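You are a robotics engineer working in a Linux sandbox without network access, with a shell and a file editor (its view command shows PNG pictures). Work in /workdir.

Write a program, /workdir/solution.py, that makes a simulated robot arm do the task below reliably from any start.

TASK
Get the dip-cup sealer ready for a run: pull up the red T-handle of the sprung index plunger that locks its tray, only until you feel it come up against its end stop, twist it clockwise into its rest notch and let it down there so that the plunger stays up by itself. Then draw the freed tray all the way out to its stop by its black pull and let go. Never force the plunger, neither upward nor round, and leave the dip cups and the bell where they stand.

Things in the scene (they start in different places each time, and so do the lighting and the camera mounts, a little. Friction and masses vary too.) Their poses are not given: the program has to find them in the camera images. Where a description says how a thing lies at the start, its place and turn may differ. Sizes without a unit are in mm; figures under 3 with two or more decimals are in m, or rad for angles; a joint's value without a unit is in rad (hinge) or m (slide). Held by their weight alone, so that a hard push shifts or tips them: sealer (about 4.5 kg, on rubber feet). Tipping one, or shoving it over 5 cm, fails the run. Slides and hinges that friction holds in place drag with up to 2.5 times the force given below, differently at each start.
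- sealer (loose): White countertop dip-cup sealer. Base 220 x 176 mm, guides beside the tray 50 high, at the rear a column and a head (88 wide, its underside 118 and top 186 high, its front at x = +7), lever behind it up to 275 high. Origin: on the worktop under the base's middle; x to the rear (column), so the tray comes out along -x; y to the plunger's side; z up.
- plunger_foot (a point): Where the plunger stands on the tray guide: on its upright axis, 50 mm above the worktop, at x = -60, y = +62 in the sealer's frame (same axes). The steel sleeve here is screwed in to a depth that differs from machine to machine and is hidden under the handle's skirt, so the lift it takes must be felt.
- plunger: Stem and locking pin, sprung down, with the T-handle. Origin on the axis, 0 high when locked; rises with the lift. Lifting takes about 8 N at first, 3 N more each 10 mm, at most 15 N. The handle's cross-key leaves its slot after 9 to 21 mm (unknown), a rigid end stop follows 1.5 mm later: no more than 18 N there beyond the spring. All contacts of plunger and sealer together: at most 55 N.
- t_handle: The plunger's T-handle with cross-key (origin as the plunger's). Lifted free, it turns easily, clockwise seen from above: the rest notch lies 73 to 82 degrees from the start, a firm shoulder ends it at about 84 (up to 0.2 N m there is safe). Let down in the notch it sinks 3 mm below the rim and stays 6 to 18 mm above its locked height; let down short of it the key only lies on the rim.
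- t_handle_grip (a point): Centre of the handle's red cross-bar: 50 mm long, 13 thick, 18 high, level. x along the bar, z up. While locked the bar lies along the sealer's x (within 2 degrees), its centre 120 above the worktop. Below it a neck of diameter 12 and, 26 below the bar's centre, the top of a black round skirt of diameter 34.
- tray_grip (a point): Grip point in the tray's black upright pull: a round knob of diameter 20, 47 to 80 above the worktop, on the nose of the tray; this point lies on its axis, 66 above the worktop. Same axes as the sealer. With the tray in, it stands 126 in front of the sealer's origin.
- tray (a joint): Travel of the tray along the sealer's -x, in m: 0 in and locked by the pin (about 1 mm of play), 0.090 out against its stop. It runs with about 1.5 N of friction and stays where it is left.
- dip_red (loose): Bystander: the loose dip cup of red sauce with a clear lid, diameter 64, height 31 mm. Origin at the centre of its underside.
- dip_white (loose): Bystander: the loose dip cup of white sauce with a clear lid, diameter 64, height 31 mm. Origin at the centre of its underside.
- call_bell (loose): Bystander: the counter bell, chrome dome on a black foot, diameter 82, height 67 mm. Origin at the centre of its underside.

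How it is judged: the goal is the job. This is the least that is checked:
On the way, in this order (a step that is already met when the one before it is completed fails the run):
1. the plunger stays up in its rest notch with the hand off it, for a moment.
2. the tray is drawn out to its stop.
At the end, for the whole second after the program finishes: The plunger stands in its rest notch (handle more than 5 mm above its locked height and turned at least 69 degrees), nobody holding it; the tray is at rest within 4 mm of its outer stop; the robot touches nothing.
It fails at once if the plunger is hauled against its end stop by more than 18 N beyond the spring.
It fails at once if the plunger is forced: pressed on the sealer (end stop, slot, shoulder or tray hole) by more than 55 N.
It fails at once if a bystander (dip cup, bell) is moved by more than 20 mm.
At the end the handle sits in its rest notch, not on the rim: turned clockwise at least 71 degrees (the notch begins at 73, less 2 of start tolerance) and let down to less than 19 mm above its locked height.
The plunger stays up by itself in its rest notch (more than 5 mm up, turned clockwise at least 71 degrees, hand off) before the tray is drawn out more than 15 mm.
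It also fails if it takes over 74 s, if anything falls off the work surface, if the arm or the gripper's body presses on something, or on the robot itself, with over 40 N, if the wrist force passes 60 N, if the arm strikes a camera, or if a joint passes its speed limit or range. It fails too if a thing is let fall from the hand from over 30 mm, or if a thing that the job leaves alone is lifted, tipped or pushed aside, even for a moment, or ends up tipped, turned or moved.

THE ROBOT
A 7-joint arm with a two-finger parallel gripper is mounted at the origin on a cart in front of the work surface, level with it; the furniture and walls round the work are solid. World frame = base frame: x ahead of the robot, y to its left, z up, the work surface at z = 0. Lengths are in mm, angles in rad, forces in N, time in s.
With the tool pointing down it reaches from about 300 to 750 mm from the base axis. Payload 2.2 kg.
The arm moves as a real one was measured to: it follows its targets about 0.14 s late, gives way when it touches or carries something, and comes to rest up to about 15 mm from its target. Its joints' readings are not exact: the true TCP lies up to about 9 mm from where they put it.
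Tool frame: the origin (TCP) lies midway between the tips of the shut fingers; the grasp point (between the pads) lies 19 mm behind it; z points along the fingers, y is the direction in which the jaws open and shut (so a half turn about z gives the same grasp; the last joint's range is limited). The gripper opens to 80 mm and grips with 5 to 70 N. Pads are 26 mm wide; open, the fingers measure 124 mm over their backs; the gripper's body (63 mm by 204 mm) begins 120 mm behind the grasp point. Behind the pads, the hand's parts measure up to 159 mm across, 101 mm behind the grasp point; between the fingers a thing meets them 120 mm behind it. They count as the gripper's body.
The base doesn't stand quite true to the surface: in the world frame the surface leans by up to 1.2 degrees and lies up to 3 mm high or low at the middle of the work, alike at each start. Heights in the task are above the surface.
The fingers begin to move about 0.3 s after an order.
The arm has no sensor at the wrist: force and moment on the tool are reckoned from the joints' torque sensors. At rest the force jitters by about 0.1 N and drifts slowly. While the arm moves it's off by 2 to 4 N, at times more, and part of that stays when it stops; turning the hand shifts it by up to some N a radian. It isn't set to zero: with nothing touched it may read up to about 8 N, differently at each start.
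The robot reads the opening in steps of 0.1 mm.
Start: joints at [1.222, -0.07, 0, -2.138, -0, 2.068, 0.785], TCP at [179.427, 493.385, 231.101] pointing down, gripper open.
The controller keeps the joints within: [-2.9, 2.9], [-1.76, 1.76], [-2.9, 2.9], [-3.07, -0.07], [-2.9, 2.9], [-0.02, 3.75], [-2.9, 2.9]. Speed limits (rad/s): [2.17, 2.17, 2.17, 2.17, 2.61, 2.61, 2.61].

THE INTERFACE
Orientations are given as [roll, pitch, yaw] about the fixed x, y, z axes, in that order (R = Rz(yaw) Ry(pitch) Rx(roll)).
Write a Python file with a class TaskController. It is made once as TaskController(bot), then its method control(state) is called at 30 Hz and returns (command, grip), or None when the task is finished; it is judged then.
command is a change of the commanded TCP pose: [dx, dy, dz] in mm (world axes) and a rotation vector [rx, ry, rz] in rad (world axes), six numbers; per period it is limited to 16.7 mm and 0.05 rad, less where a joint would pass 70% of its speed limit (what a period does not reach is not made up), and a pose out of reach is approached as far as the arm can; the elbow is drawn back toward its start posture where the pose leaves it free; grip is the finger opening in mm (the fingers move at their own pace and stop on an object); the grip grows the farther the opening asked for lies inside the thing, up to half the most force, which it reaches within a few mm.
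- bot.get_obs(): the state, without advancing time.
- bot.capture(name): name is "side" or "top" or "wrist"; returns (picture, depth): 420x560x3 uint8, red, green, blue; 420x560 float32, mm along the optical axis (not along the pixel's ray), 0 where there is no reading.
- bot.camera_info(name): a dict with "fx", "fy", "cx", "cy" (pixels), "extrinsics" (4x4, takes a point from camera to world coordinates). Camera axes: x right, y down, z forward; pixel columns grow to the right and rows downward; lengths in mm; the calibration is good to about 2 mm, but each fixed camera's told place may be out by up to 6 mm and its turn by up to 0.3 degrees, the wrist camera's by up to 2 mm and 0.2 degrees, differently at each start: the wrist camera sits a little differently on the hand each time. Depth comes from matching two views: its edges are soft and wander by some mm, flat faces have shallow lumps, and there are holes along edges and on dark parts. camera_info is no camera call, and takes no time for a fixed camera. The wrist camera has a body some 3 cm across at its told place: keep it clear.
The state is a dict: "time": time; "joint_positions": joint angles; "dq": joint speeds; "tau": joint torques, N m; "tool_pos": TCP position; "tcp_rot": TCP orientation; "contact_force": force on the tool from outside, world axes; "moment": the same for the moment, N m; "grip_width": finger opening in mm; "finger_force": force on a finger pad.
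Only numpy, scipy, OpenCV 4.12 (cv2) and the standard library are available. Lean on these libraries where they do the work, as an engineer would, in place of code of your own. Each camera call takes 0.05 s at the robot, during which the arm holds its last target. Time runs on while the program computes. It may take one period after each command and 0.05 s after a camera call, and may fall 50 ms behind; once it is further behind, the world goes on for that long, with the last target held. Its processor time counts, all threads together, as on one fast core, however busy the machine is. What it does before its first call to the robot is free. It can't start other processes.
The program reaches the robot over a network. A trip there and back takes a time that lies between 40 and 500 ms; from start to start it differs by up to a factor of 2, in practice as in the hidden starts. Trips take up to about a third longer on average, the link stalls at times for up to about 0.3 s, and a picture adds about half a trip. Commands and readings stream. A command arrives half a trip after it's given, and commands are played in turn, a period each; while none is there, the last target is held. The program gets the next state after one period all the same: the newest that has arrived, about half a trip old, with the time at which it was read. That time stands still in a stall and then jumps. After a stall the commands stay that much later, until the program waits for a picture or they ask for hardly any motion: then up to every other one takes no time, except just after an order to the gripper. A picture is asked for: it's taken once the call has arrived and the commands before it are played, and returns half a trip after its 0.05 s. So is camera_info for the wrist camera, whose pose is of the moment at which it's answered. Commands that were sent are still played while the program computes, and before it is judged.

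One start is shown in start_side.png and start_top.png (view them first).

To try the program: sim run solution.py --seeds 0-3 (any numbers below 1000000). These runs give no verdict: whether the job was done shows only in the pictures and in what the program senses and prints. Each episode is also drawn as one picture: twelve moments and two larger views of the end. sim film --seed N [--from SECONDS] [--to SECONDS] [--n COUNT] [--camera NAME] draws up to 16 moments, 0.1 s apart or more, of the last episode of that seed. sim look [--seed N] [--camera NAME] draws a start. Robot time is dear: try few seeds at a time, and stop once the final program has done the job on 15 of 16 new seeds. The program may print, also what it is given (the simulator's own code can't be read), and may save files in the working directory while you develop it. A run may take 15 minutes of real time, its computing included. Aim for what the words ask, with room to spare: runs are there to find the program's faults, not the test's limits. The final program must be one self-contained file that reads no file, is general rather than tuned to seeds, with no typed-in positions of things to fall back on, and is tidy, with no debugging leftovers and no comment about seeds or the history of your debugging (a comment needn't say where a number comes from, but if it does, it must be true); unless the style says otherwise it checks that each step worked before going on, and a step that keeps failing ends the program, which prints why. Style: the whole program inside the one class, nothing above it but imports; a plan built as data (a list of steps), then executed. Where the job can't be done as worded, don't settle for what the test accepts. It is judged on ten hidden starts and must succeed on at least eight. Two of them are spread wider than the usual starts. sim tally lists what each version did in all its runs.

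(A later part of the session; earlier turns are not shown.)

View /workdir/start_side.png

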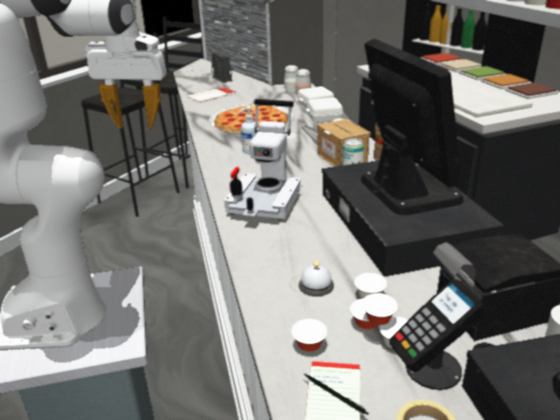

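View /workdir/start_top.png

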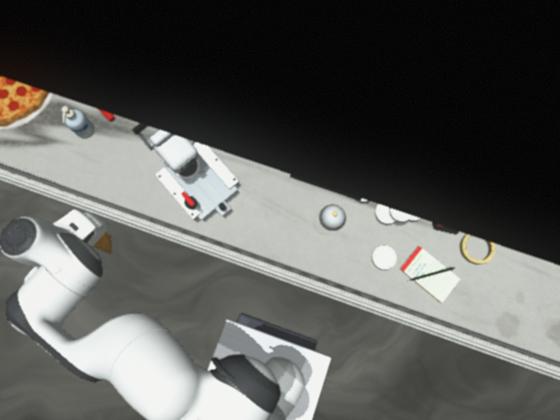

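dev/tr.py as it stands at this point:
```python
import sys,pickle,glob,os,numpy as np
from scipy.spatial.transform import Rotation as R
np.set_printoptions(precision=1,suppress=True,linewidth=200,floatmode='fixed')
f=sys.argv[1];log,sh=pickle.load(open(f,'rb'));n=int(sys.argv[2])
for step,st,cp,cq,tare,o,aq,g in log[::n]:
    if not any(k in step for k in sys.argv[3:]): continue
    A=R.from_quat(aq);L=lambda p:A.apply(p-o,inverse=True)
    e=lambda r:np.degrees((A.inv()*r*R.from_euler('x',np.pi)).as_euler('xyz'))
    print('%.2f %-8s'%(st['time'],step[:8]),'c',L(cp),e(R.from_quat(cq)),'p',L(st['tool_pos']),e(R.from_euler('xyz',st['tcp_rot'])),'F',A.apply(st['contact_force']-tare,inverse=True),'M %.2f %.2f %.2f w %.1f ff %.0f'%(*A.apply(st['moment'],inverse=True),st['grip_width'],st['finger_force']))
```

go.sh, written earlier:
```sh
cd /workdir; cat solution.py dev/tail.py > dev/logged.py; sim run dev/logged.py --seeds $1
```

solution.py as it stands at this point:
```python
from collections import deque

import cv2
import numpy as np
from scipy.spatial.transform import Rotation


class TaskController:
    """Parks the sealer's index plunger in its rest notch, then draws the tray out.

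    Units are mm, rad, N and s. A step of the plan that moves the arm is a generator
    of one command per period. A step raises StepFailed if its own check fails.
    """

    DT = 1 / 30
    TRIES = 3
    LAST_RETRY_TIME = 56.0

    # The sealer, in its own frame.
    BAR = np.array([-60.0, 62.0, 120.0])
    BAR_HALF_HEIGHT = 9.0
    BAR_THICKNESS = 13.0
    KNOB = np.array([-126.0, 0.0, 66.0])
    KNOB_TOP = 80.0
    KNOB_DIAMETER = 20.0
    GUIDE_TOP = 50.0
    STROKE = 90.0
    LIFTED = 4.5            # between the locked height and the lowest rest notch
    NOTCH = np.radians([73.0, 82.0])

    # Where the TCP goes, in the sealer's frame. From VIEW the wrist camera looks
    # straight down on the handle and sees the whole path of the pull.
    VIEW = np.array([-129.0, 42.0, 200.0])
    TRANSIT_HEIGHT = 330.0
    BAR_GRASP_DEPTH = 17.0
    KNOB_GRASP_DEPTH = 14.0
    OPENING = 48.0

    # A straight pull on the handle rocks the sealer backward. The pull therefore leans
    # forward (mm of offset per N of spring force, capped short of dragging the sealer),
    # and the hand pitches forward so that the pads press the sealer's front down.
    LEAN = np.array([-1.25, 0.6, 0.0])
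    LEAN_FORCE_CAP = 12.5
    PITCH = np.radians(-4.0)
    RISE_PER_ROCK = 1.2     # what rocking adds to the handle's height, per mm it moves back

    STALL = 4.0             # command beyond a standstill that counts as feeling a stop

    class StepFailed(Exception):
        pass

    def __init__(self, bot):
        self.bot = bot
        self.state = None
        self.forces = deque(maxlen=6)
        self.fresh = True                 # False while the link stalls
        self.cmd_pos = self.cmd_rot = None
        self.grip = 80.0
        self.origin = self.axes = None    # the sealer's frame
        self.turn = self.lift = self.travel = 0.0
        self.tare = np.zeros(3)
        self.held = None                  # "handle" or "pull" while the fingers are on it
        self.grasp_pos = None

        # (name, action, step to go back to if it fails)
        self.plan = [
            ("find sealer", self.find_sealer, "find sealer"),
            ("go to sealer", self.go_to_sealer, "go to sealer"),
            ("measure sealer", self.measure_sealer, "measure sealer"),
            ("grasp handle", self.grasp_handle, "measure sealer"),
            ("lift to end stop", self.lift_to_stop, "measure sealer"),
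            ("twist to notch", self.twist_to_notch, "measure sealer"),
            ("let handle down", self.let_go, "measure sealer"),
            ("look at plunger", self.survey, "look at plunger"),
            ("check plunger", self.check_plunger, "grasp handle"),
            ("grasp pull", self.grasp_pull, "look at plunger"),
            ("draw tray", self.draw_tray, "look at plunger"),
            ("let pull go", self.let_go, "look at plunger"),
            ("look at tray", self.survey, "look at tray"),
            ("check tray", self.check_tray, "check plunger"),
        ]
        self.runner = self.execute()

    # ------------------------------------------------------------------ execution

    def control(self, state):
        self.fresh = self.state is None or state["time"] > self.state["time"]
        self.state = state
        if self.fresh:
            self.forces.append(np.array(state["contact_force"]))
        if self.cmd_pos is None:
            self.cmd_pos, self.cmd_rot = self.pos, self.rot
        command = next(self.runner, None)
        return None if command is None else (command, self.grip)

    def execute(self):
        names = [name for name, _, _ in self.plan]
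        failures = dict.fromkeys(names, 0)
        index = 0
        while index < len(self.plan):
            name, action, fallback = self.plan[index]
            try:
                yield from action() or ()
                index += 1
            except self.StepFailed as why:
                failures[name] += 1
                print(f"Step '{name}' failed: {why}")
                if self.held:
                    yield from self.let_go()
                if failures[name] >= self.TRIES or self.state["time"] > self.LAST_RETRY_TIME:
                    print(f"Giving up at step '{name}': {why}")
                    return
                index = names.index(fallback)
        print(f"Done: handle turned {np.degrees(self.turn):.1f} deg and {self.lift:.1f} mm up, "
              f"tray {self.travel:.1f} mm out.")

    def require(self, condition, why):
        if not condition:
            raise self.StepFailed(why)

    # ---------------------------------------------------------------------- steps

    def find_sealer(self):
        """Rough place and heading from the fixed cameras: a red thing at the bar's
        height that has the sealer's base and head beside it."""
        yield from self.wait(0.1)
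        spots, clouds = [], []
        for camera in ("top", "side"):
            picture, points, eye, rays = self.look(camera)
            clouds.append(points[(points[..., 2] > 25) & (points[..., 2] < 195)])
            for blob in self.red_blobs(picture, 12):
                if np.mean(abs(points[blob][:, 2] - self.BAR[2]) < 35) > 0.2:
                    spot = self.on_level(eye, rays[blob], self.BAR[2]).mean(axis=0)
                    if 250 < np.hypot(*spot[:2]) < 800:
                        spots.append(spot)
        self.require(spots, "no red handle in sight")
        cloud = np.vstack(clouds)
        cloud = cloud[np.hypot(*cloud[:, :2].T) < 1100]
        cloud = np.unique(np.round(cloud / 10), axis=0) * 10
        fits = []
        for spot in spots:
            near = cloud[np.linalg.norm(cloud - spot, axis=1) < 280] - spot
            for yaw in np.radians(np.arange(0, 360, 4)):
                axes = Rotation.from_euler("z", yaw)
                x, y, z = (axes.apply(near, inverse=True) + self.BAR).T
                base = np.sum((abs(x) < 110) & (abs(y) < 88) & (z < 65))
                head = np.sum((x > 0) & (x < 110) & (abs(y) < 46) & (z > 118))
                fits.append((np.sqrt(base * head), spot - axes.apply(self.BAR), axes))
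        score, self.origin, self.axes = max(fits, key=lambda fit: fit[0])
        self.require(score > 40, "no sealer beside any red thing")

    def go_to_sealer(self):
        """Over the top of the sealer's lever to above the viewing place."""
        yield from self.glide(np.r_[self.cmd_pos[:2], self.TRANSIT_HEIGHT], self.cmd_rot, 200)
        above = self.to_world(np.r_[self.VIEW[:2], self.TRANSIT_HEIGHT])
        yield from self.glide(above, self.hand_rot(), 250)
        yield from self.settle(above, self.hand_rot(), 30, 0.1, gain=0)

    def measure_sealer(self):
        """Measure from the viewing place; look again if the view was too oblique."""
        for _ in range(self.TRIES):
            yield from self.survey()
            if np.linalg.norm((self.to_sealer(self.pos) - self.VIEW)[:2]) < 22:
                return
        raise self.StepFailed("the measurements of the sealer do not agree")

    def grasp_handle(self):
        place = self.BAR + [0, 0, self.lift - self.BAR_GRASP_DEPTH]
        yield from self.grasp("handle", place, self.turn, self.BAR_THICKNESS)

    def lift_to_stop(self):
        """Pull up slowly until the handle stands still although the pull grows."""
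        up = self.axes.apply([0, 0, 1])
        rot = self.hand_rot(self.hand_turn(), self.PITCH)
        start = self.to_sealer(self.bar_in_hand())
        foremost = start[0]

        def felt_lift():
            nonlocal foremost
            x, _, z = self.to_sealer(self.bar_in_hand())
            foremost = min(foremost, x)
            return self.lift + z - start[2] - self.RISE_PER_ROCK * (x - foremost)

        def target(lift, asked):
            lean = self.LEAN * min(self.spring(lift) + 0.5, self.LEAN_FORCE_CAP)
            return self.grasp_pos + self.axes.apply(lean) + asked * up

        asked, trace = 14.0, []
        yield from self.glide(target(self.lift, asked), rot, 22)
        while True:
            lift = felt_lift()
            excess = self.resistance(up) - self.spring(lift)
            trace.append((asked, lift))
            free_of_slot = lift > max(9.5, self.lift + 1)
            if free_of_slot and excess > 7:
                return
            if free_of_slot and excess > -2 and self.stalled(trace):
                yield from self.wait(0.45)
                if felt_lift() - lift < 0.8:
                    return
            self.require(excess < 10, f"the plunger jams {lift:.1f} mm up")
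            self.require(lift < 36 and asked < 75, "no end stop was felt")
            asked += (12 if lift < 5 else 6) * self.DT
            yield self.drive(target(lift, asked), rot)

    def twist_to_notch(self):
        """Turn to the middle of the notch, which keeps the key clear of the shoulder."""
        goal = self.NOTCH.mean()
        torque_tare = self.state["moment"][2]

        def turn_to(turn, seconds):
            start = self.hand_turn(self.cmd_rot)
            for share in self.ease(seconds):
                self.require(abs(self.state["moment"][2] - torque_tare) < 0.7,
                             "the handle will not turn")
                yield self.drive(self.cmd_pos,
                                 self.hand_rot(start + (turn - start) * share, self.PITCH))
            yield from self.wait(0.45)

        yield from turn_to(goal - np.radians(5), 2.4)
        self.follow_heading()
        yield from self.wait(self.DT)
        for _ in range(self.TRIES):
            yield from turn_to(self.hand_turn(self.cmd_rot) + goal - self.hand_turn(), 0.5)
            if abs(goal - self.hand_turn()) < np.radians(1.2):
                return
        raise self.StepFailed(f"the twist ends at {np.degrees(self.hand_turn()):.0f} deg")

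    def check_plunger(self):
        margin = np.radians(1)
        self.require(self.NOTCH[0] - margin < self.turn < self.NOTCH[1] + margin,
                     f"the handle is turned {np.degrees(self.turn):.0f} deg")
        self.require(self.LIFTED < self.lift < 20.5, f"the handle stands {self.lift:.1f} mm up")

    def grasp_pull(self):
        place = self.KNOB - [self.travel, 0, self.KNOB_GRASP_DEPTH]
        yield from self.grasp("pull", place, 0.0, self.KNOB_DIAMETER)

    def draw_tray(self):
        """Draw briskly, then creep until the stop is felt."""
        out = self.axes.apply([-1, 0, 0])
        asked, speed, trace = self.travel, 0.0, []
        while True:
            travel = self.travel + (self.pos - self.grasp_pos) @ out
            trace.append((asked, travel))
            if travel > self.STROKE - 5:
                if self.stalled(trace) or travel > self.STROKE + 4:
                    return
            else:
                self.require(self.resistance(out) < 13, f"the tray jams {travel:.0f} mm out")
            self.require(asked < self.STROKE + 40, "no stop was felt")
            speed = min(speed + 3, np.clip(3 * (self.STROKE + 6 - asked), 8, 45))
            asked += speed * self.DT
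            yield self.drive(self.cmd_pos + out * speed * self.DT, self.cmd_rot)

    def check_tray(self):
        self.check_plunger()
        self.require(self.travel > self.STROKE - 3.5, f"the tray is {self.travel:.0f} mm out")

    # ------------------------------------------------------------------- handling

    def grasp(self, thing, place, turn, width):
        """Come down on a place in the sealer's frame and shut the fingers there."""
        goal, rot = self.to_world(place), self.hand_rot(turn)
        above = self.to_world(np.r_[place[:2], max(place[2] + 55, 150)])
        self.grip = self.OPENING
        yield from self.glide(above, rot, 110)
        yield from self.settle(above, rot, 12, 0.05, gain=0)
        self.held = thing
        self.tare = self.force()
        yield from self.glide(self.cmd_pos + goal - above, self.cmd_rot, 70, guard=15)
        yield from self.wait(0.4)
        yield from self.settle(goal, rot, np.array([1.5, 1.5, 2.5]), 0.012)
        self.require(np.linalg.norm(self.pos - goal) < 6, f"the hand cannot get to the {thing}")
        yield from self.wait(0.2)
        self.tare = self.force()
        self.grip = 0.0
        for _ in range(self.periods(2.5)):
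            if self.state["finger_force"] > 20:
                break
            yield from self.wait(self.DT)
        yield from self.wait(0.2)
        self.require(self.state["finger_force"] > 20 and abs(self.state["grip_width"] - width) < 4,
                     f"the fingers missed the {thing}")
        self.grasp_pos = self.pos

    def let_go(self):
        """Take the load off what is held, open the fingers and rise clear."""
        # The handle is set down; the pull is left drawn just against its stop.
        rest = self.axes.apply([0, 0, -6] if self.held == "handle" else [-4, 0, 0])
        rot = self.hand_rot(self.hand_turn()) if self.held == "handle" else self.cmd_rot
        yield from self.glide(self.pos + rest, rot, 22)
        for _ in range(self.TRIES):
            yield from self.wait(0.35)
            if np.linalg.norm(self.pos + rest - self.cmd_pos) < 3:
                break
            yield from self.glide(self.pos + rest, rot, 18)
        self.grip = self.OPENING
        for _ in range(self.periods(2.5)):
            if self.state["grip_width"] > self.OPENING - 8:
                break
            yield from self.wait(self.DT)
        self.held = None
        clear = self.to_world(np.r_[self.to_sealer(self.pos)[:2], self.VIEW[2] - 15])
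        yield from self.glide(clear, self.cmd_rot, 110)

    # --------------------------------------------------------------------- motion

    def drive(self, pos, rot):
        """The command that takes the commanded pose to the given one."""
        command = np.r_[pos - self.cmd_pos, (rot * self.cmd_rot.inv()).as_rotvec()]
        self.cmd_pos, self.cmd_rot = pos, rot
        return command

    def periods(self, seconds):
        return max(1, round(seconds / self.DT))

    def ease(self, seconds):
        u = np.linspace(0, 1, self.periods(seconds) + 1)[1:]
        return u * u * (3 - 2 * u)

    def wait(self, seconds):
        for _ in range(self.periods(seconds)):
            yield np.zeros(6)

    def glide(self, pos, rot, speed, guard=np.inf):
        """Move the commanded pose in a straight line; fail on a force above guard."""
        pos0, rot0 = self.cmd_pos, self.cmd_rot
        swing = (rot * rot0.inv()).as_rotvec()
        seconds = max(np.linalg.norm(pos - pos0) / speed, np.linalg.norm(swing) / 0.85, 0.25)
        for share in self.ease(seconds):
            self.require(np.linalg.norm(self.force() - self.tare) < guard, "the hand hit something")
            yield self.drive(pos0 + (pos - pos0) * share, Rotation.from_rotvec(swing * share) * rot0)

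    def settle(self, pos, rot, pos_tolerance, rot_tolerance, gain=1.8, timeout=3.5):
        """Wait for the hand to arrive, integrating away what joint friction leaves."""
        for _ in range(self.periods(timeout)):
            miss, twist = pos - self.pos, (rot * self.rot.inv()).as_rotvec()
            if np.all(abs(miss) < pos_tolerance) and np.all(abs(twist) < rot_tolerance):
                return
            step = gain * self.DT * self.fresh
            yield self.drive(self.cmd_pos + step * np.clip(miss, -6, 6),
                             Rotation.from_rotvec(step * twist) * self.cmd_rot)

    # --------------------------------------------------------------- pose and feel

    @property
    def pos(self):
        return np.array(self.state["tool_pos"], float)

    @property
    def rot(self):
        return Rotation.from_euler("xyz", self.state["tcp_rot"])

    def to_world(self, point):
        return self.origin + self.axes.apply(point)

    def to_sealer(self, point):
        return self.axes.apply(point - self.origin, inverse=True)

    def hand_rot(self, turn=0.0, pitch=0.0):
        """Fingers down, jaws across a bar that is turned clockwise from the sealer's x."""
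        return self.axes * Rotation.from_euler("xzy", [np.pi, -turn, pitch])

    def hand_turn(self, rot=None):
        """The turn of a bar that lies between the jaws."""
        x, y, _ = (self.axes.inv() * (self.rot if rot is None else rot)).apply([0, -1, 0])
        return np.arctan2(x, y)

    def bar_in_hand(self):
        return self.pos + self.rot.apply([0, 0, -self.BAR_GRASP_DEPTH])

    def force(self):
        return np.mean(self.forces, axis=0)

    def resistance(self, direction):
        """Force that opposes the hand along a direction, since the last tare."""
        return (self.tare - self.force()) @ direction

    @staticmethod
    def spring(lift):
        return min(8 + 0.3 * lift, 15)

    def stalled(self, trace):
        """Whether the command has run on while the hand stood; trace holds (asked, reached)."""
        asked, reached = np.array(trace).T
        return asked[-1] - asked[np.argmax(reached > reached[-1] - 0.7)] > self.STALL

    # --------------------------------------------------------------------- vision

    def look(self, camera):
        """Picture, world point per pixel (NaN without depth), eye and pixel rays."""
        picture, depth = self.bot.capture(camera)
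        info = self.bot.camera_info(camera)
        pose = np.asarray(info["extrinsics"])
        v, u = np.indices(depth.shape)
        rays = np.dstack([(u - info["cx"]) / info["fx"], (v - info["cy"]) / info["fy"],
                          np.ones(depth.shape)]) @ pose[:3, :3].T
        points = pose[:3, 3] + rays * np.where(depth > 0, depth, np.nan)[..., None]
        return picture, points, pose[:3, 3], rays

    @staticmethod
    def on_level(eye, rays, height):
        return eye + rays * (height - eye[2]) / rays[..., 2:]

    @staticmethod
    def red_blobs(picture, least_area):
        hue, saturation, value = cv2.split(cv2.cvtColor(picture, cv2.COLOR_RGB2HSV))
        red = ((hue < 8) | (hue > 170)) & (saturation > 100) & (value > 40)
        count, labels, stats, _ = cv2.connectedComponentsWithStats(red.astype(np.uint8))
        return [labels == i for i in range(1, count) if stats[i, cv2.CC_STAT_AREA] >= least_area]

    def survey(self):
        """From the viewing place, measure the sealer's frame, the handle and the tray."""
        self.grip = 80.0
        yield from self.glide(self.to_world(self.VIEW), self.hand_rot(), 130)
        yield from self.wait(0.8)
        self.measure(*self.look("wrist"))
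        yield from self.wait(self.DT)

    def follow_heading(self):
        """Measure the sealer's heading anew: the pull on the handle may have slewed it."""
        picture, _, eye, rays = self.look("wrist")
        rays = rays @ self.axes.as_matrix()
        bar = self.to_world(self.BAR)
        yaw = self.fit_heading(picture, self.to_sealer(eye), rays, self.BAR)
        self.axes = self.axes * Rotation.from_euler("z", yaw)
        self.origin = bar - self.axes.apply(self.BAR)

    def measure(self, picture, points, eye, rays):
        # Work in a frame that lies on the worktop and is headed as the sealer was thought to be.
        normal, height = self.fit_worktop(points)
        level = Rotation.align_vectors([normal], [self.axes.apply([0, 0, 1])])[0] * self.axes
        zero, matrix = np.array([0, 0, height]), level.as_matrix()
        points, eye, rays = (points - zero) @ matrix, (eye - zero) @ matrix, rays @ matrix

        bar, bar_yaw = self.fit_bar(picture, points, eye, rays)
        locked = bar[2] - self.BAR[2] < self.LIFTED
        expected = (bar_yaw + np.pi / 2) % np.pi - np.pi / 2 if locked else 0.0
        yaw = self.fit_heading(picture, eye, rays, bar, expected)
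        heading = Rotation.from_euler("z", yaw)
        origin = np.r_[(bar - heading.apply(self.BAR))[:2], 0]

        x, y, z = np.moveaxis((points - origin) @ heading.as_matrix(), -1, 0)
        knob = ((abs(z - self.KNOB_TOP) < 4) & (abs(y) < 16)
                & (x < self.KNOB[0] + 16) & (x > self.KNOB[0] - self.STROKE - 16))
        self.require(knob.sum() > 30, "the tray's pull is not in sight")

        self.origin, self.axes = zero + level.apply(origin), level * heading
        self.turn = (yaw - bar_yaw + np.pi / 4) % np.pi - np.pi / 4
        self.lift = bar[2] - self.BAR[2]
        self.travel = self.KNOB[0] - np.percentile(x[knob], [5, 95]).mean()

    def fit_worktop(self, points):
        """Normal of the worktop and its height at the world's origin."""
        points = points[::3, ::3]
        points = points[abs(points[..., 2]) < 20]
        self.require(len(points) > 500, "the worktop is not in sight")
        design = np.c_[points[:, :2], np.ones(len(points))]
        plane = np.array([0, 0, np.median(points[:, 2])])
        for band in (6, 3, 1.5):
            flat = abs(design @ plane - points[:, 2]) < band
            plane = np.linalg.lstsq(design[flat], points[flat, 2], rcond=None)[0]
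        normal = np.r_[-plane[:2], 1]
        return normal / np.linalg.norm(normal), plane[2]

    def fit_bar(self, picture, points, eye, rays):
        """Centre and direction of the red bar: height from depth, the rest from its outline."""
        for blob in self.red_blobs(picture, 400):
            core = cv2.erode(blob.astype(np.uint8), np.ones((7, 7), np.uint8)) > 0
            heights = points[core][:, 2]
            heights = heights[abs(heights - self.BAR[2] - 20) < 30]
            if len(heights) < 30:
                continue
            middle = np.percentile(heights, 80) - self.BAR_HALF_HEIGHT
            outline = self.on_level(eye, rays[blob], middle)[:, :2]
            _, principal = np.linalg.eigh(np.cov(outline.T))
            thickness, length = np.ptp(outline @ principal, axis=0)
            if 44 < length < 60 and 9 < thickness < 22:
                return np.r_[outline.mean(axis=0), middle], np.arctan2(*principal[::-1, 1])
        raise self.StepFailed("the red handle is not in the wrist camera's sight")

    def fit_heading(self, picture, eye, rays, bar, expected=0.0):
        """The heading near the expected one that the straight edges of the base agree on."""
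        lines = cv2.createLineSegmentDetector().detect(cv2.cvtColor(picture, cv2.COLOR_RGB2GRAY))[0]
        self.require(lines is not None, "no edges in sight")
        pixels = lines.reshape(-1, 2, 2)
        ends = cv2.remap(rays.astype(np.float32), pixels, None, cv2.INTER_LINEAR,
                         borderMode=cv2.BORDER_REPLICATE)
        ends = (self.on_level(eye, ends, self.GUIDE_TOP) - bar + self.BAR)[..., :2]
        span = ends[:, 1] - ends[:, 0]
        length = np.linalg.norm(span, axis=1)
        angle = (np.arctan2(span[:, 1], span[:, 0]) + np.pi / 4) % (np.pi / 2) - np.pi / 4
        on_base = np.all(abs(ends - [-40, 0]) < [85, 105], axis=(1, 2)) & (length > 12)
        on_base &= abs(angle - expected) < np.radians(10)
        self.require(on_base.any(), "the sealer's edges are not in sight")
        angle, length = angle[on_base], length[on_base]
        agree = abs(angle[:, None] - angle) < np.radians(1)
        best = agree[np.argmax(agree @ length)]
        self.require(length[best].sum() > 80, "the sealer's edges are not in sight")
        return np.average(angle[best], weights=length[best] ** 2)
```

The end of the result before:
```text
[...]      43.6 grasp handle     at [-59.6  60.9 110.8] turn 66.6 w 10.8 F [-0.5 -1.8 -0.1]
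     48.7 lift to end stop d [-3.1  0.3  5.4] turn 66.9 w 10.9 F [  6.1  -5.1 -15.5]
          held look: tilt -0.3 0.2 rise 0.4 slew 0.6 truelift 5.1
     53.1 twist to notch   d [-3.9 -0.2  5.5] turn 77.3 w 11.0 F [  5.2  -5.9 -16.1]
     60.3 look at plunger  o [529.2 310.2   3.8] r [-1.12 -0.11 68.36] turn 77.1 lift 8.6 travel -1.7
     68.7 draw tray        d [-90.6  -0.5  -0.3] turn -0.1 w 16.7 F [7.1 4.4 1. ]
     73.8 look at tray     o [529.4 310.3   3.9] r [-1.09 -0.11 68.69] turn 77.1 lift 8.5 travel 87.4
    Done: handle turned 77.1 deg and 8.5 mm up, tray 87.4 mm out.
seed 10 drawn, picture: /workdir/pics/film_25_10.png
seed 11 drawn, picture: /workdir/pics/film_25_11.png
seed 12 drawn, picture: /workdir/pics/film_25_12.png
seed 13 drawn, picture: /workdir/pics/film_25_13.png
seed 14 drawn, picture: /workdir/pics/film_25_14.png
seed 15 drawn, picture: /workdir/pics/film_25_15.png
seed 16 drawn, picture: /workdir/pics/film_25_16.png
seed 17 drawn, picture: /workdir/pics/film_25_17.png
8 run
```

```bash
cd /workdir; for f in r_513_301 r_509_348 ; do python3 dev/tr.py data/$f.pkl 2 twist | cut -c1-185 | awk '{print $1, $0}' | cut -d' ' -f1,11- | head -42; echo; done; cat > dev/mz.py <<'E'
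import pickle,glob,numpy as np
np.set_printoptions(precision=2,suppress=True,linewidth=200)
for f in sorted(glob.glob('data/r_*')):
    log,_=pickle.load(open(f,'rb'))
    # free-space regression of Mz on the tangential force error
    def get(k):
        S=[l[1] for l in log if l[0].startswith(k)]
        M=np.array([s['moment'][2] for s in S]);F=np.array([s['contact_force'] for s in S]);T=np.array([s['tau'][6] for s in S]);return M,F,T
    M,F,T=get(('go to','measure','look'));A=np.c_[F,np.ones(len(F))];c=np.linalg.lstsq(A,M,rcond=None)[0]
    m,ff,t=get('twist')
    print(f,'free ptp Mz %.2f tau7 %.2f'%(np.ptp(M),np.ptp(T)),c,'res %.3f'%np.std(M-A@c),'| twist Mz',np.array([m.min(),m.max()])-m[0],'tau7',np.array([t.min(),t.max()])-t[0],'corr %.2f'%np.corrcoef(m,t)[0,1])
E
python3 dev/mz.py
```

```text
14.16 -4.0  0.1] p [-59.7  64.4 117.3] [-0.4 -3.4  0.0] F [  6.8  -1.3 -18.1] M -0.25 -1.96 -0.13 w 10.8 ff 35
14.22 0.0 -4.0 -0.4] p [-59.7  64.4 117.3] [-0.4 -3.4  0.0] F [  6.7  -1.3 -18.0] M -0.27 -1.96 -0.13 w 10.8 ff 35
14.29 0.1 -4.0 -1.1] p [-59.7  64.4 117.3] [-0.4 -3.4  0.0] F [  6.7  -1.2 -18.1] M -0.27 -1.96 -0.13 w 10.8 ff 35
14.36 0.2 -4.0 -2.2] p [-59.7  64.4 117.3] [-0.4 -3.4  0.0] F [  6.7  -1.3 -18.1] M -0.26 -1.96 -0.14 w 10.8 ff 35
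14.43 0.2 -4.0 -3.5] p [-59.7  64.4 117.3] [-0.4 -3.4  0.0] F [  6.8  -1.1 -18.1] M -0.24 -1.97 -0.13 w 10.8 ff 35
14.49 0.4 -4.0 -5.1] p [-59.7  64.4 117.3] [-0.4 -3.4  0.0] F [  6.9  -1.1 -18.1] M -0.22 -1.94 -0.10 w 10.8 ff 35
14.56 0.5 -4.0 -6.9] p [-59.7  64.4 117.3] [-0.4 -3.5 -0.0] F [  6.3  -1.6 -18.3] M -0.13 -2.10 -0.19 w 10.8 ff 35
14.62 0.6 -4.0 -8.9] p [-59.8  64.3 117.3] [-0.3 -3.5 -0.3] F [  7.1  -1.9 -18.3] M -0.08 -1.98 -0.04 w 10.8 ff 35
14.69  0.8  -3.9 -11.1] p [-59.9  64.1 117.3] [-0.3 -3.5 -0.9] F [  9.5  -2.1 -16.9] M -0.20 -1.28 0.49 w 10.8 ff 35
14.76  0.8  -3.9 -11.1] p [-60.1  63.9 117.2] [-0.2 -3.5 -2.0] F [ 10.0  -1.6 -17.2] M -0.25 -1.19 0.55 w 10.8 ff 35
14.82  0.8  -3.9 -10.9] p [-60.2  63.8 117.2] [-0.1 -3.5 -3.4] F [ 10.0  -2.1 -17.2] M -0.19 -1.25 0.55 w 10.8 ff 35
14.89  0.7  -3.8 -10.7] p [-60.2  63.8 117.3] [ 0.0 -3.5 -5.0] F [ 10.3  -0.7 -17.2] M -0.63 -1.24 0.47 w 10.8 ff 35
14.96  0.7  -3.7 -10.5] p [-60.2  63.7 117.3] [ 0.1 -3.5 -6.8] F [  8.7  -2.6 -16.7] M -0.51 -1.55 0.28 w 10.8 ff 35
15.03  0.7  -3.5 -10.1] p [-60.2  63.7 117.3] [ 0.2 -3.5 -8.2] F [  8.9  -3.5 -16.2] M -0.56 -1.53 0.34 w 10.8 ff 35
15.09 0.6 -3.4 -9.8] p [-60.3  63.6 117.3] [ 0.2 -3.5 -8.9] F [  9.7  -4.0 -17.3] M -0.32 -1.52 0.51 w 10.8 ff 35
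15.16 0.6 -3.2 -9.3] p [-60.3  63.6 117.3] [ 0.3 -3.5 -9.2] F [ 10.0  -4.3 -17.0] M -0.30 -1.45 0.60 w 10.8 ff 35
15.22 0.5 -3.0 -8.8] p [-60.2  63.6 117.3] [ 0.3 -3.5 -9.2] F [ 10.2  -4.5 -16.9] M -0.33 -1.36 0.66 w 10.8 ff 35
15.29 0.5 -2.8 -8.3] p [-60.2  63.7 117.3] [ 0.3 -3.5 -9.2] F [  9.9  -4.3 -16.7] M -0.46 -1.34 0.59 w 10.8 ff 35
15.36 0.4 -2.6 -7.8] p [-60.1  63.8 117.3] [ 0.3 -3.5 -9.2] F [  9.5  -5.0 -16.5] M -0.43 -1.33 0.59 w 10.8 ff 35
15.43 0.4 -2.4 -7.3] p [-60.1  63.9 117.3] [ 0.3 -3.5 -9.2] F [  9.3  -5.2 -17.1] M -0.43 -1.36 0.55 w 10.8 ff 35
15.49 0.3 -2.2 -6.7] p [-60.0  64.0 117.3] [ 0.3 -3.5 -9.2] F [  8.5  -4.7 -16.6] M -0.65 -1.37 0.42 w 10.8 ff 35
15.56 0.3 -1.9 -6.1] p [-59.9  64.2 117.3] [ 0.3 -3.5 -9.2] F [  8.3  -5.0 -16.3] M -0.79 -1.28 0.40 w 10.8 ff 35
15.62 0.2 -1.7 -5.6] p [-59.9  64.3 117.1] [ 0.3 -3.5 -9.0] F [  7.6  -5.7 -14.7] M -0.90 -1.20 0.38 w 10.8 ff 35
15.69 0.2 -1.5 -5.0] p [-60.0  64.4 116.7] [ 0.3 -3.5 -8.7] F [  6.2  -5.5 -13.6] M -0.90 -1.24 0.23 w 10.8 ff 35
15.76 0.2 -1.2 -4.5] p [-60.4  64.4 116.1] [ 0.2 -3.4 -8.3] F [  6.2  -4.7 -11.3] M -1.19 -1.00 0.25 w 10.8 ff 35
15.82 0.1 -1.0 -3.9] p [-60.5  64.5 115.4] [ 0.2 -3.3 -7.8] F [  7.2  -4.5 -11.5] M -1.04 -1.18 0.34 w 10.8 ff 35
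15.89 0.1 -0.8 -3.4] p [-60.3  64.5 114.6] [ 0.1 -3.2 -7.3] F [  5.7  -3.5 -10.7] M -1.30 -1.06 0.13 w 10.8 ff 35
15.96 0.1 -0.6 -3.0] p [-60.1  64.5 113.6] [ 0.0 -3.0 -6.8] F [ 3.8 -2.7 -8.7] M -1.55 -1.20 -0.17 w 10.8 ff 35
16.02 0.1 -0.5 -2.6] p [-59.8  64.5 112.3] [-0.0 -2.8 -6.2] F [ 4.6 -2.3 -9.2] M -1.33 -1.14 -0.02 w 10.8 ff 35
16.09 0.0 -0.3 -2.2] p [-59.4  64.4 110.9] [-0.0 -2.6 -5.7] F [ 5.6 -4.1 -9.5] M -0.69 -0.93 0.34 w 10.8 ff 35
16.16 0.0 -0.2 -1.9] p [-59.0  64.4 109.4] [-0.1 -2.3 -5.2] F [ 6.2 -2.4 -8.8] M -0.92 -0.67 0.42 w 10.8 ff 35
16.23 0.0 -0.1 -1.7] p [-58.6  64.4 108.0] [-0.1 -2.1 -4.7] F [ 5.1 -3.7 -9.6] M -0.34 -0.89 0.37 w 10.8 ff 35
16.29 0.0 -0.0 -1.5] p [-58.2  64.4 106.7] [-0.1 -1.9 -4.2] F [ 5.7 -3.1 -8.3] M -0.52 -0.62 0.48 w 10.8 ff 35
16.36 0.0 -0.0 -1.4] p [-57.8  64.4 105.6] [-0.1 -1.7 -3.8] F [ 6.4 -4.1 -8.0] M -0.22 -0.38 0.72 w 10.8 ff 35
16.43  0.0 -1.4] p [-57.5  64.3 104.7] [-0.1 -1.5 -3.5] F [ 4.0 -2.7 -4.8] M -0.47 -0.51 0.31 w 10.8 ff 35
16.49  0.0 -1.4] p [-57.8  64.3 104.3] [-0.0 -1.3 -3.1] F [ 3.4 -3.9 -6.4] M -0.12 -0.40 0.42 w 10.8 ff 35
16.56  0.0 -1.4] p [-58.1  64.2 104.1] [-0.0 -1.1 -2.9] F [ 2.7 -1.9 -6.3] M -0.35 -0.54 0.18 w 10.8 ff 35
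16.62  0.0 -1.4] p [-58.2  64.2 103.9] [-0.0 -1.0 -2.7] F [ 2.9 -2.1 -5.8] M -0.34 -0.43 0.26 w 10.8 ff 35
16.69  0.0 -1.4] p [-58.3  64.2 103.9] [-0.0 -1.0 -2.6] F [ 3.0 -2.5 -5.4] M -0.29 -0.41 0.31 w 10.8 ff 35
16.76  0.0 -1.4] p [-58.3  64.2 103.9] [-0.0 -1.0 -2.5] F [ 3.6 -2.6 -5.5] M -0.23 -0.34 0.42 w 10.8 ff 35
16.82  0.0 -1.4] p [-58.2  64.2 104.0] [-0.0 -1.0 -2.5] F [ 3.2 -1.9 -5.6] M -0.36 -0.38 0.32 w 10.8 ff 35
16.89  0.0 -1.4] p [-58.2  64.2 104.0] [-0.0 -1.0 -2.5] F [ 3.3 -2.2 -5.8] M -0.29 -0.42 0.32 w 10.8 ff 35

15.22 -4.0  1.2] p [-60.0  62.8 120.5] [-0.7 -3.6  0.9] F [  8.9  -2.3 -17.6] M -1.01 -1.33 0.36 w 10.8 ff 35
15.28 -4.0  0.8] p [-60.0  62.8 120.5] [-0.7 -3.6  0.9] F [  8.9  -2.4 -17.6] M -1.00 -1.32 0.38 w 10.8 ff 35
15.35 -4.0  0.2] p [-60.0  62.9 120.5] [-0.7 -3.6  0.9] F [  8.8  -2.3 -17.6] M -1.01 -1.33 0.37 w 10.8 ff 35
15.42 0.1 -4.0 -0.7] p [-60.0  62.9 120.5] [-0.7 -3.6  0.9] F [  8.9  -2.3 -17.7] M -0.99 -1.33 0.36 w 10.8 ff 35
15.48 0.1 -4.0 -2.0] p [-60.0  62.9 120.5] [-0.7 -3.6  0.9] F [  8.8  -2.4 -17.7] M -1.00 -1.34 0.37 w 10.8 ff 35
15.55 0.2 -4.0 -3.4] p [-60.0  62.9 120.5] [-0.7 -3.6  0.9] F [  8.8  -2.3 -17.6] M -0.99 -1.34 0.35 w 10.8 ff 35
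15.62 0.4 -4.0 -5.1] p [-60.1  62.8 120.5] [-0.7 -3.6  0.8] F [  8.8  -2.1 -17.9] M -0.88 -1.40 0.35 w 10.8 ff 35
15.68 0.5 -4.0 -7.1] p [-60.1  62.8 120.5] [-0.7 -3.6  0.8] F [  9.2  -1.9 -18.2] M -0.91 -1.42 0.37 w 10.8 ff 35
15.75 0.6 -3.9 -9.2] p [-60.1  62.7 120.5] [-0.6 -3.6  0.7] F [  8.8  -2.7 -17.3] M -0.90 -1.38 0.42 w 10.8 ff 35
15.82  0.8  -3.9 -11.5] p [-60.1  62.7 120.5] [-0.5 -3.6  0.1] F [  8.0  -2.5 -18.1] M -0.71 -1.58 0.32 w 10.8 ff 35
15.88  1.0  -3.9 -14.0] p [-60.3  62.6 120.6] [-0.4 -3.6 -0.9] F [  6.3  -2.2 -18.6] M -0.84 -1.61 0.04 w 10.8 ff 35
15.95  1.1  -3.8 -16.6] p [-60.5  62.4 120.6] [-0.4 -3.6 -2.2] F [  6.8  -2.8 -16.8] M -0.97 -1.36 0.19 w 10.8 ff 35
16.02  1.3  -3.8 -19.3] p [-60.6  62.3 120.6] [-0.2 -3.6 -3.8] F [  7.1  -2.5 -16.9] M -1.05 -1.33 0.16 w 10.8 ff 35
16.08  1.5  -3.7 -22.2] p [-60.6  62.2 120.6] [-0.1 -3.6 -5.6] F [  8.8  -2.4 -15.9] M -1.22 -1.06 0.33 w 10.8 ff 35
16.15  1.7  -3.6 -25.1] p [-60.6  62.2 120.6] [-0.0 -3.6 -7.7] F [  7.6  -1.6 -18.4] M -1.06 -1.53 0.00 w 10.8 ff 35
16.21  1.9  -3.5 -28.1] p [-60.7  62.2 120.6] [ 0.1 -3.6 -9.6] F [  8.4  -2.7 -17.0] M -1.19 -1.27 0.21 w 10.8 ff 35
16.28  2.1  -3.4 -31.1] p [-60.7  62.1 120.7] [  0.3  -3.6 -12.3] F [  9.1  -3.6 -17.7] M -1.03 -1.33 0.40 w 10.8 ff 35
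16.35  2.2  -3.3 -34.2] p [-60.7  62.0 120.7] [  0.5  -3.6 -14.9] F [  9.0  -3.6 -17.7] M -1.09 -1.35 0.33 w 10.8 ff 35
16.42  2.4  -3.2 -37.2] p [-60.8  61.9 120.7] [  0.6  -3.6 -17.6] F [  9.6  -3.3 -18.1] M -1.13 -1.36 0.30 w 10.8 ff 35
16.48  2.6  -3.1 -40.3] p [-60.8  61.9 120.7] [  0.8  -3.5 -20.4] F [ 10.4  -3.2 -16.8] M -1.28 -1.08 0.30 w 10.8 ff 35
16.55  2.7  -2.9 -43.3] p [-60.8  61.8 120.7] [  1.0  -3.5 -23.3] F [  8.4  -2.0 -16.6] M -1.40 -1.22 -0.11 w 10.8 ff 35
16.62  2.9  -2.8 -46.3] p [-60.9  61.7 120.7] [  1.2  -3.4 -26.2] F [  8.5  -3.9 -16.9] M -1.23 -1.22 0.19 w 10.8 ff 35
16.68  3.0  -2.6 -49.2] p [-60.9  61.7 120.7] [  1.3  -3.4 -29.2] F [ 10.2  -2.5 -16.8] M -1.37 -1.08 0.01 w 10.8 ff 35
16.75  3.2  -2.5 -52.1] p [-60.9  61.6 120.7] [  1.5  -3.3 -32.3] F [  9.4  -3.0 -16.4] M -1.35 -1.01 -0.00 w 10.9 ff 35
16.82  3.3  -2.3 -54.8] p [-60.9  61.5 120.7] [  1.7  -3.2 -35.3] F [  8.9  -4.4 -16.2] M -1.24 -1.00 0.19 w 10.9 ff 35
16.88  3.4  -2.2 -57.4] p [-61.0  61.5 120.7] [  1.9  -3.1 -38.4] F [ 10.1  -3.4 -17.4] M -1.23 -1.10 0.01 w 10.9 ff 35
16.95  3.5  -2.0 -59.9] p [-61.0  61.4 120.7] [  2.0  -3.0 -41.4] F [  8.8  -4.4 -16.3] M -1.19 -0.95 0.11 w 10.9 ff 35
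17.02  3.5  -1.9 -62.2] p [-61.0  61.3 120.7] [  2.2  -2.9 -44.4] F [  9.4  -3.5 -16.6] M -1.24 -0.94 -0.08 w 10.9 ff 35
17.08  3.5  -1.9 -62.1] p [-61.0  61.3 120.8] [  2.3  -2.8 -47.3] F [  8.0  -3.1 -16.9] M -1.26 -1.06 -0.22 w 10.9 ff 35
17.15  3.5  -1.8 -61.9] p [-61.1  61.2 120.8] [  2.5  -2.7 -50.1] F [  9.0  -3.3 -17.3] M -1.23 -1.06 -0.20 w 10.9 ff 35
17.22  3.4  -1.8 -61.6] p [-61.1  61.1 120.8] [  2.6  -2.6 -52.9] F [ 10.0  -2.4 -17.7] M -1.29 -0.96 -0.42 w 10.9 ff 35
17.28  3.3  -1.8 -61.2] p [-61.1  61.1 120.8] [  2.7  -2.4 -55.5] F [  7.8  -3.8 -16.8] M -1.12 -1.01 -0.14 w 10.9 ff 35
17.35  3.2  -1.7 -60.7] p [-61.2  61.1 120.8] [  2.8  -2.3 -57.9] F [  9.6  -3.0 -16.5] M -1.21 -0.75 -0.42 w 10.9 ff 35
17.42  3.1  -1.7 -60.1] p [-61.3  61.1 120.8] [  2.9  -2.2 -59.3] F [  8.4  -4.8 -17.3] M -1.08 -1.02 -0.07 w 10.9 ff 35
17.48  2.9  -1.6 -59.4] p [-61.3  61.1 120.8] [  2.9  -2.2 -60.0] F [  8.9  -4.5 -18.5] M -1.09 -1.25 -0.14 w 10.9 ff 35
17.55  2.7  -1.6 -58.7] p [-61.4  61.1 120.8] [  2.9  -2.2 -60.2] F [  9.1  -3.6 -18.4] M -1.17 -1.25 -0.31 w 10.9 ff 35
17.62  2.6  -1.5 -57.9] p [-61.4  61.1 120.7] [  2.9  -2.2 -60.2] F [  9.4  -3.8 -18.5] M -1.19 -1.25 -0.27 w 10.9 ff 35
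17.68  2.4  -1.4 -57.1] p [-61.4  61.2 120.7] [  2.9  -2.2 -60.2] F [  9.3  -4.0 -18.1] M -1.23 -1.21 -0.28 w 10.9 ff 35
17.75  2.2  -1.3 -56.2] p [-61.5  61.3 120.7] [  2.9  -2.1 -60.2] F [  9.2  -4.6 -18.5] M -1.36 -1.30 -0.24 w 10.9 ff 35
17.82  2.0  -1.2 -55.3] p [-61.5  61.4 120.7] [  2.9  -2.1 -60.2] F [  9.7  -5.0 -18.7] M -1.45 -1.31 -0.27 w 10.9 ff 35
17.88  1.8  -1.1 -54.4] p [-61.5  61.5 120.6] [  2.8  -2.1 -59.9] F [  9.5  -5.1 -18.2] M -1.44 -1.34 -0.22 w 10.9 ff 35
17.95  1.6  -1.0 -53.5] p [-61.6  61.5 120.6] [  2.8  -2.2 -59.4] F [  7.9  -5.0 -15.9] M -1.41 -1.25 -0.19 w 10.9 ff 35

data/r_455_312.pkl free ptp Mz 1.23 tau7 1.80 [-0.16  0.03 -0.01 -0.01] res 0.084 | twist Mz [-0.8   0.02] tau7 [-0.7   0.87] corr 0.29
data/r_466_329.pkl free ptp Mz 0.59 tau7 1.42 [-0.02 -0.08  0.01  0.01] res 0.049 | twist Mz [-0.31  0.12] tau7 [0.   0.97] corr 0.25
data/r_482_189.pkl free ptp Mz 0.16 tau7 0.54 [-0.03  0.01  0.    0.  ] res 0.014 | twist Mz [-0.19  0.06] tau7 [-0.06  0.86] corr -0.24
data/r_486_364.pkl free ptp Mz 0.29 tau7 0.57 [-0.04  0.03 -0.   -0.02] res 0.042 | twist Mz [-0.31  0.18] tau7 [-0.03  0.91] corr 0.29
data/r_487_332.pkl free ptp Mz 0.93 tau7 1.62 [-0.05 -0.03 -0.02 -0.23] res 0.175 | twist Mz [-0.33  0.43] tau7 [-0.    1.27] corr 0.77
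data/r_509_348.pkl free ptp Mz 1.35 tau7 2.13 [-0.   -0.08  0.03  0.4 ] res 0.205 | twist Mz [-0.92  0.06] tau7 [-0.92  0.88] corr 0.61
data/r_513_301.pkl free ptp Mz 1.28 tau7 2.07 [ 0.18  0.08 -0.01 -0.07] res 0.104 | twist Mz [-0.08  1.58] tau7 [-0.06  2.25] corr 0.78
data/r_517_330.pkl free ptp Mz 1.41 tau7 2.06 [ 0.15  0.    0.   -0.04] res 0.076 | twist Mz [-0.96  0.21] tau7 [-0.98  1.02] corr 0.60
data/r_520_247.pkl free ptp Mz 0.34 tau7 1.12 [-0.05  0.01 -0.    0.01] res 0.028 | twist Mz [-0.06  0.16] tau7 [-0.03  0.9 ] corr 0.45
data/r_539_299.pkl free ptp Mz 0.32 tau7 0.70 [ 0.04  0.06 -0.   -0.01] res 0.017 | twist Mz [-0.32  0.06] tau7 [-0.08  0.89] corr -0.03
data/r_551_284.pkl free ptp Mz 0.26 tau7 0.70 [ 0.05  0.01  0.   -0.02] res 0.017 | twist Mz [-0.33  0.03] tau7 [-0.04  0.82] corr 0.02
```

```bash
cd /workdir; cat > dev/fs.py <<'E'
import pickle,glob,numpy as np,itertools
from scipy.spatial.transform import Rotation as R
np.set_printoptions(precision=1,suppress=True,linewidth=200)
for f in sorted(glob.glob('data/r_*')):
    log,_=pickle.load(open(f,'rb'));out=f[5:]
    Fall=np.array([l[1]['contact_force'] for l in log]);Fs=np.array([Fall[max(0,i-5):i+1].mean(0) for i in range(len(log))])
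    for k,g in itertools.groupby(range(len(log)),lambda i:log[i][0]):
        g=list(g);L=[log[i] for i in g]
        if L[0][6] is None: continue
        A=R.from_quat(L[0][6]);P=A.apply(np.array([l[1]['tool_pos'] for l in L]),inverse=True);P-=P[0]
        F=A.apply(np.array([l[4] for l in L])-Fs[g],inverse=True)
        if k.startswith('lift') and P[-1,2]>8:
            e=F[:,2]-8-.3*(P[:,2]+.7);m=(P[:,2]>3)&(P[:,2]<P[-1,2]-1.5);out+=' | lift excess %.1f..%.1f end %.1f'%(e[m].min(),e[m].max(),e[-1])
        if k.startswith('draw'): m=-P[:,0]<85;out+=' | tray %.1f'%(-F[m,0]).max()
        if k.startswith('grasp'):
            m=np.array([l[7]>0 and not np.array_equal(l[4],L[0][4]) for l in L]);out+=' | desc %.1f'%np.linalg.norm(F[m],axis=1).max()
        if k.startswith('twist'): out+=' | Mz %.2f'%max(abs(l[1]['moment'][2]) for l in L)
    print(out)
E
python3 dev/fs.py
```

```text
r_455_312.pkl | desc 3.0 | lift excess -0.8..1.4 end 4.6 | Mz 0.63 | desc 2.7 | Mz 0.67 | desc 2.6 | tray 3.1
r_466_329.pkl | desc 1.8 | lift excess -1.1..1.2 end 2.5 | Mz 0.35 | desc 4.3 | tray 4.7
r_482_189.pkl | desc 2.1 | lift excess -0.5..0.3 end 2.7 | Mz 0.21 | desc 3.4 | tray 4.6
r_486_364.pkl | desc 2.0 | lift excess -1.4..1.6 end 2.1 | Mz 0.43 | desc 2.4 | tray 3.5
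r_487_332.pkl | desc 3.3 | lift excess -1.5..0.9 end 1.5 | Mz 0.65 | desc 2.4 | tray 4.4
r_509_348.pkl | desc 2.3 | lift excess -0.5..0.9 end 4.1 | Mz 0.49 | desc 1.8 | Mz 0.54 | desc 1.3 | tray 4.7
r_513_301.pkl | desc 2.3 | lift excess -0.2..2.0 end 5.2 | Mz 0.73 | desc 2.2 | lift excess -0.0..1.1 end 3.1 | Mz 1.31 | desc 2.0 | Mz 1.49 | desc 1.7 | tray 5.9
r_517_330.pkl | desc 2.2 | lift excess -1.6..0.7 end 3.3 | Mz 0.83 | desc 2.4 | Mz 0.88 | desc 1.6 | tray 2.0
r_520_247.pkl | desc 2.1 | lift excess -1.0..1.0 end 5.1 | Mz 0.26 | desc 3.2 | tray 5.0
r_539_299.pkl | desc 1.4 | lift excess -2.2..-0.6 end 2.0 | Mz 0.31 | desc 2.3 | tray 4.3
r_551_284.pkl | desc 3.2 | lift excess -2.8..-0.7 end 0.6 | Mz 0.39 | desc 2.6 | tray 2.6
```

```bash
cd /workdir; python3 - <<'E'
s=open('solution.py').read()
def rep(a,b):
    global s
    assert s.count(a)==1,(a,s.count(a)); s=s.replace(a,b)
a=s.index('        asked, trace = 14.0'); b=s.index('            self.require(excess < 10')
s=s[:a]+'''        asked, trace = 14.0, []
        next_look, seen = 0.0, -np.inf
        yield from self.glide(target(self.lift, asked), rot, 22)
        while True:
            lift = felt_lift()
            excess = self.resistance(up) - self.spring(lift)
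            trace.append((asked, lift))
            free_of_slot = lift > max(9.5, self.lift + 1)
            if free_of_slot and excess > -2 and self.stalled(trace):
                yield from self.wait(0.45)
                if felt_lift() - lift < 0.8:
                    return
            elif free_of_slot and (excess > 5.5 or lift > 24.5) and asked > next_look:
                # The whole sealer may be coming up with the handle, which hides the stop.
                yield from self.wait(0.3)
                before, seen = seen, self.height_over_tray()
                if seen - before < 0.7:
                    return
                next_look = asked + 2.5
'''+s[b:]
rep('excess < 10,','excess < 12,')
rep('''        torque_tare = self.state["moment"][2]
''','')
rep('''                self.require(abs(self.state["moment"][2] - torque_tare) < 0.7,
                             "the handle will not turn")
''','''                self.require(abs(self.state["moment"][2]) < self.JAM_TORQUE,
                             "the handle will not turn")
''')
rep('''as feeling a stop
''','''as feeling a stop
    JAM_TORQUE = 2.5        # N m; the estimate is too noisy to feel the shoulder with
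''')
rep('''    def measure(self, picture''','''    def height_over_tray(self):
        """Height of the wrist camera over the tray's plane at the plunger, as it now lies."""
        _, points, eye, _ = self.look("wrist")
        points = self.to_sealer(points.reshape(-1, 3)) - [*self.BAR[:2], 0]
        x, y, z = points.T
        tray = (abs(x) < 32) & (abs(y + self.BAR[1]) < 40) & (abs(z - self.GUIDE_TOP) < 18)
        return self.to_sealer(eye)[2] - self.fit_plane(points[tray], "tray")[1]

    def measure(self, picture''')
rep('''        normal, height = self.fit_worktop(points)
''','''        normal, height = self.fit_plane(points[abs(points[..., 2]) < 20][::7], "worktop")
''')
rep('''    def fit_worktop(self, points):
        """Normal of the worktop and its height at the world's origin."""
        points = points[::3, ::3]
        points = points[abs(points[..., 2]) < 20]
        self.require(len(points) > 500, "the worktop is not in sight")
''','''    def fit_plane(self, points, what):
        """Normal of a nearly level face and its height at x = y = 0."""
        self.require(len(points) > 500, f"the {what} is not in sight")
''')
open('solution.py','w').write(s)
E
cat > dev/t5.py <<'E'

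_B2=TaskController
class TaskController(_B2):
    LEAN=_B2.LEAN*0.5
    PITCH=0.0
    def stalled(s,t): return s.held=='pull' and super().stalled(t)
    def height_over_tray(s):
        h=super().height_over_tray(); print('      seen %.2f'%h); return h
E
cat solution.py dev/tail.py dev/t5.py > dev/l5.py; sim run dev/l5.py --seeds 12; bash dev/go.sh 17
```

```text
seed 12: ran (46.88 s)
  peaks (forces smoothed over 0.04 s; joint_speed as a share of its limit): {'wrist_N': 24.13, 'joint_speed': 0.52}
  printed:
      0.0 find sealer      [487.2 332.5   0. ] [ 0.  0. 80.]
      4.9 measure sealer   o [497.2 327.3   2.4] r [-0.96  0.07 78.28] turn 0.6 lift 0.8 travel -0.1
      8.9 grasp handle     at [-58.2  62.4 103.1] turn 0.5 w 10.8 F [-3.7 -0.9  4.9]
          held look: tilt -4.5 0.2 rise 8.7 slew 0.9 truelift 19.6
          seen 267.35
          held look: tilt -4.5 0.1 rise 8.7 slew 1.2 truelift 19.8
          seen 267.37
     18.6 lift to end stop d [ 3.3  0.8 28.5] turn 0.2 w 10.8 F [  7.7  -3.6 -22.8]
          held look: tilt -4.4 0.0 rise 8.5 slew 1.2 truelift 20.3
     23.4 twist to notch   d [ 1.4 -0.7 28.8] turn 77.4 w 11.1 F [  9.4  -4.2 -22.8]
     31.8 look at plunger  o [495.9 324.2   2.2] r [-0.95  0.13 79.55] turn 78.1 lift 15.0 travel -0.4
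     40.5 draw tray        d [-90.7   0.3  -0.6] turn -0.2 w 16.8 F [6.2 5.2 3.9]
     45.4 look at tray     o [495.9 324.3   2.2] r [-0.93  0.1  79.42] turn 77.9 lift 15.0 travel 88.3
    Done: handle turned 77.9 deg and 15.0 mm up, tray 88.3 mm out.
seed 12 drawn, picture: /workdir/pics/film_26_12.png
1 run
seed 17: ran (40.6 s)
  peaks (forces smoothed over 0.04 s; joint_speed as a share of its limit): {'wrist_N': 18.0, 'joint_speed': 0.51}
  printed:
      0.0 find sealer      [513.4 301.9   0. ] [ 0.  0. 68.]
      5.1 measure sealer   o [530.2 312.    4. ] r [-1.12 -0.14 67.18] turn -0.3 lift 0.3 travel -0.3
      9.4 grasp handle     at [-57.6  63.  102.4] turn -0.3 w 10.8 F [-3.5  0.8  2.9]
     14.1 lift to end stop d [-2.   1.4 14.9] turn -0.0 w 10.8 F [  6.7  -1.3 -18. ]
          held look: tilt -0.9 0.2 rise 1.4 slew 0.5 truelift 14.1
     18.5 twist to notch   d [-4.1 -1.7 15.5] turn 77.3 w 11.1 F [  7.3  -7.  -15.9]
     25.7 look at plunger  o [529.7 311.    3.9] r [-1.12 -0.13 67.33] turn 77.0 lift 8.7 travel -1.5
     34.0 draw tray        d [-90.6  -0.5  -0.3] turn 0.1 w 16.7 F [4.9 2.7 3.5]
     39.1 look at tray     o [529.6 311.6   4. ] r [-1.08 -0.14 67.64] turn 77.1 lift 8.5 travel 87.6
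    Done: handle turned 77.1 deg and 8.5 mm up, tray 87.6 mm out.
seed 17 drawn, picture: /workdir/pics/film_27_17.png
1 run
```

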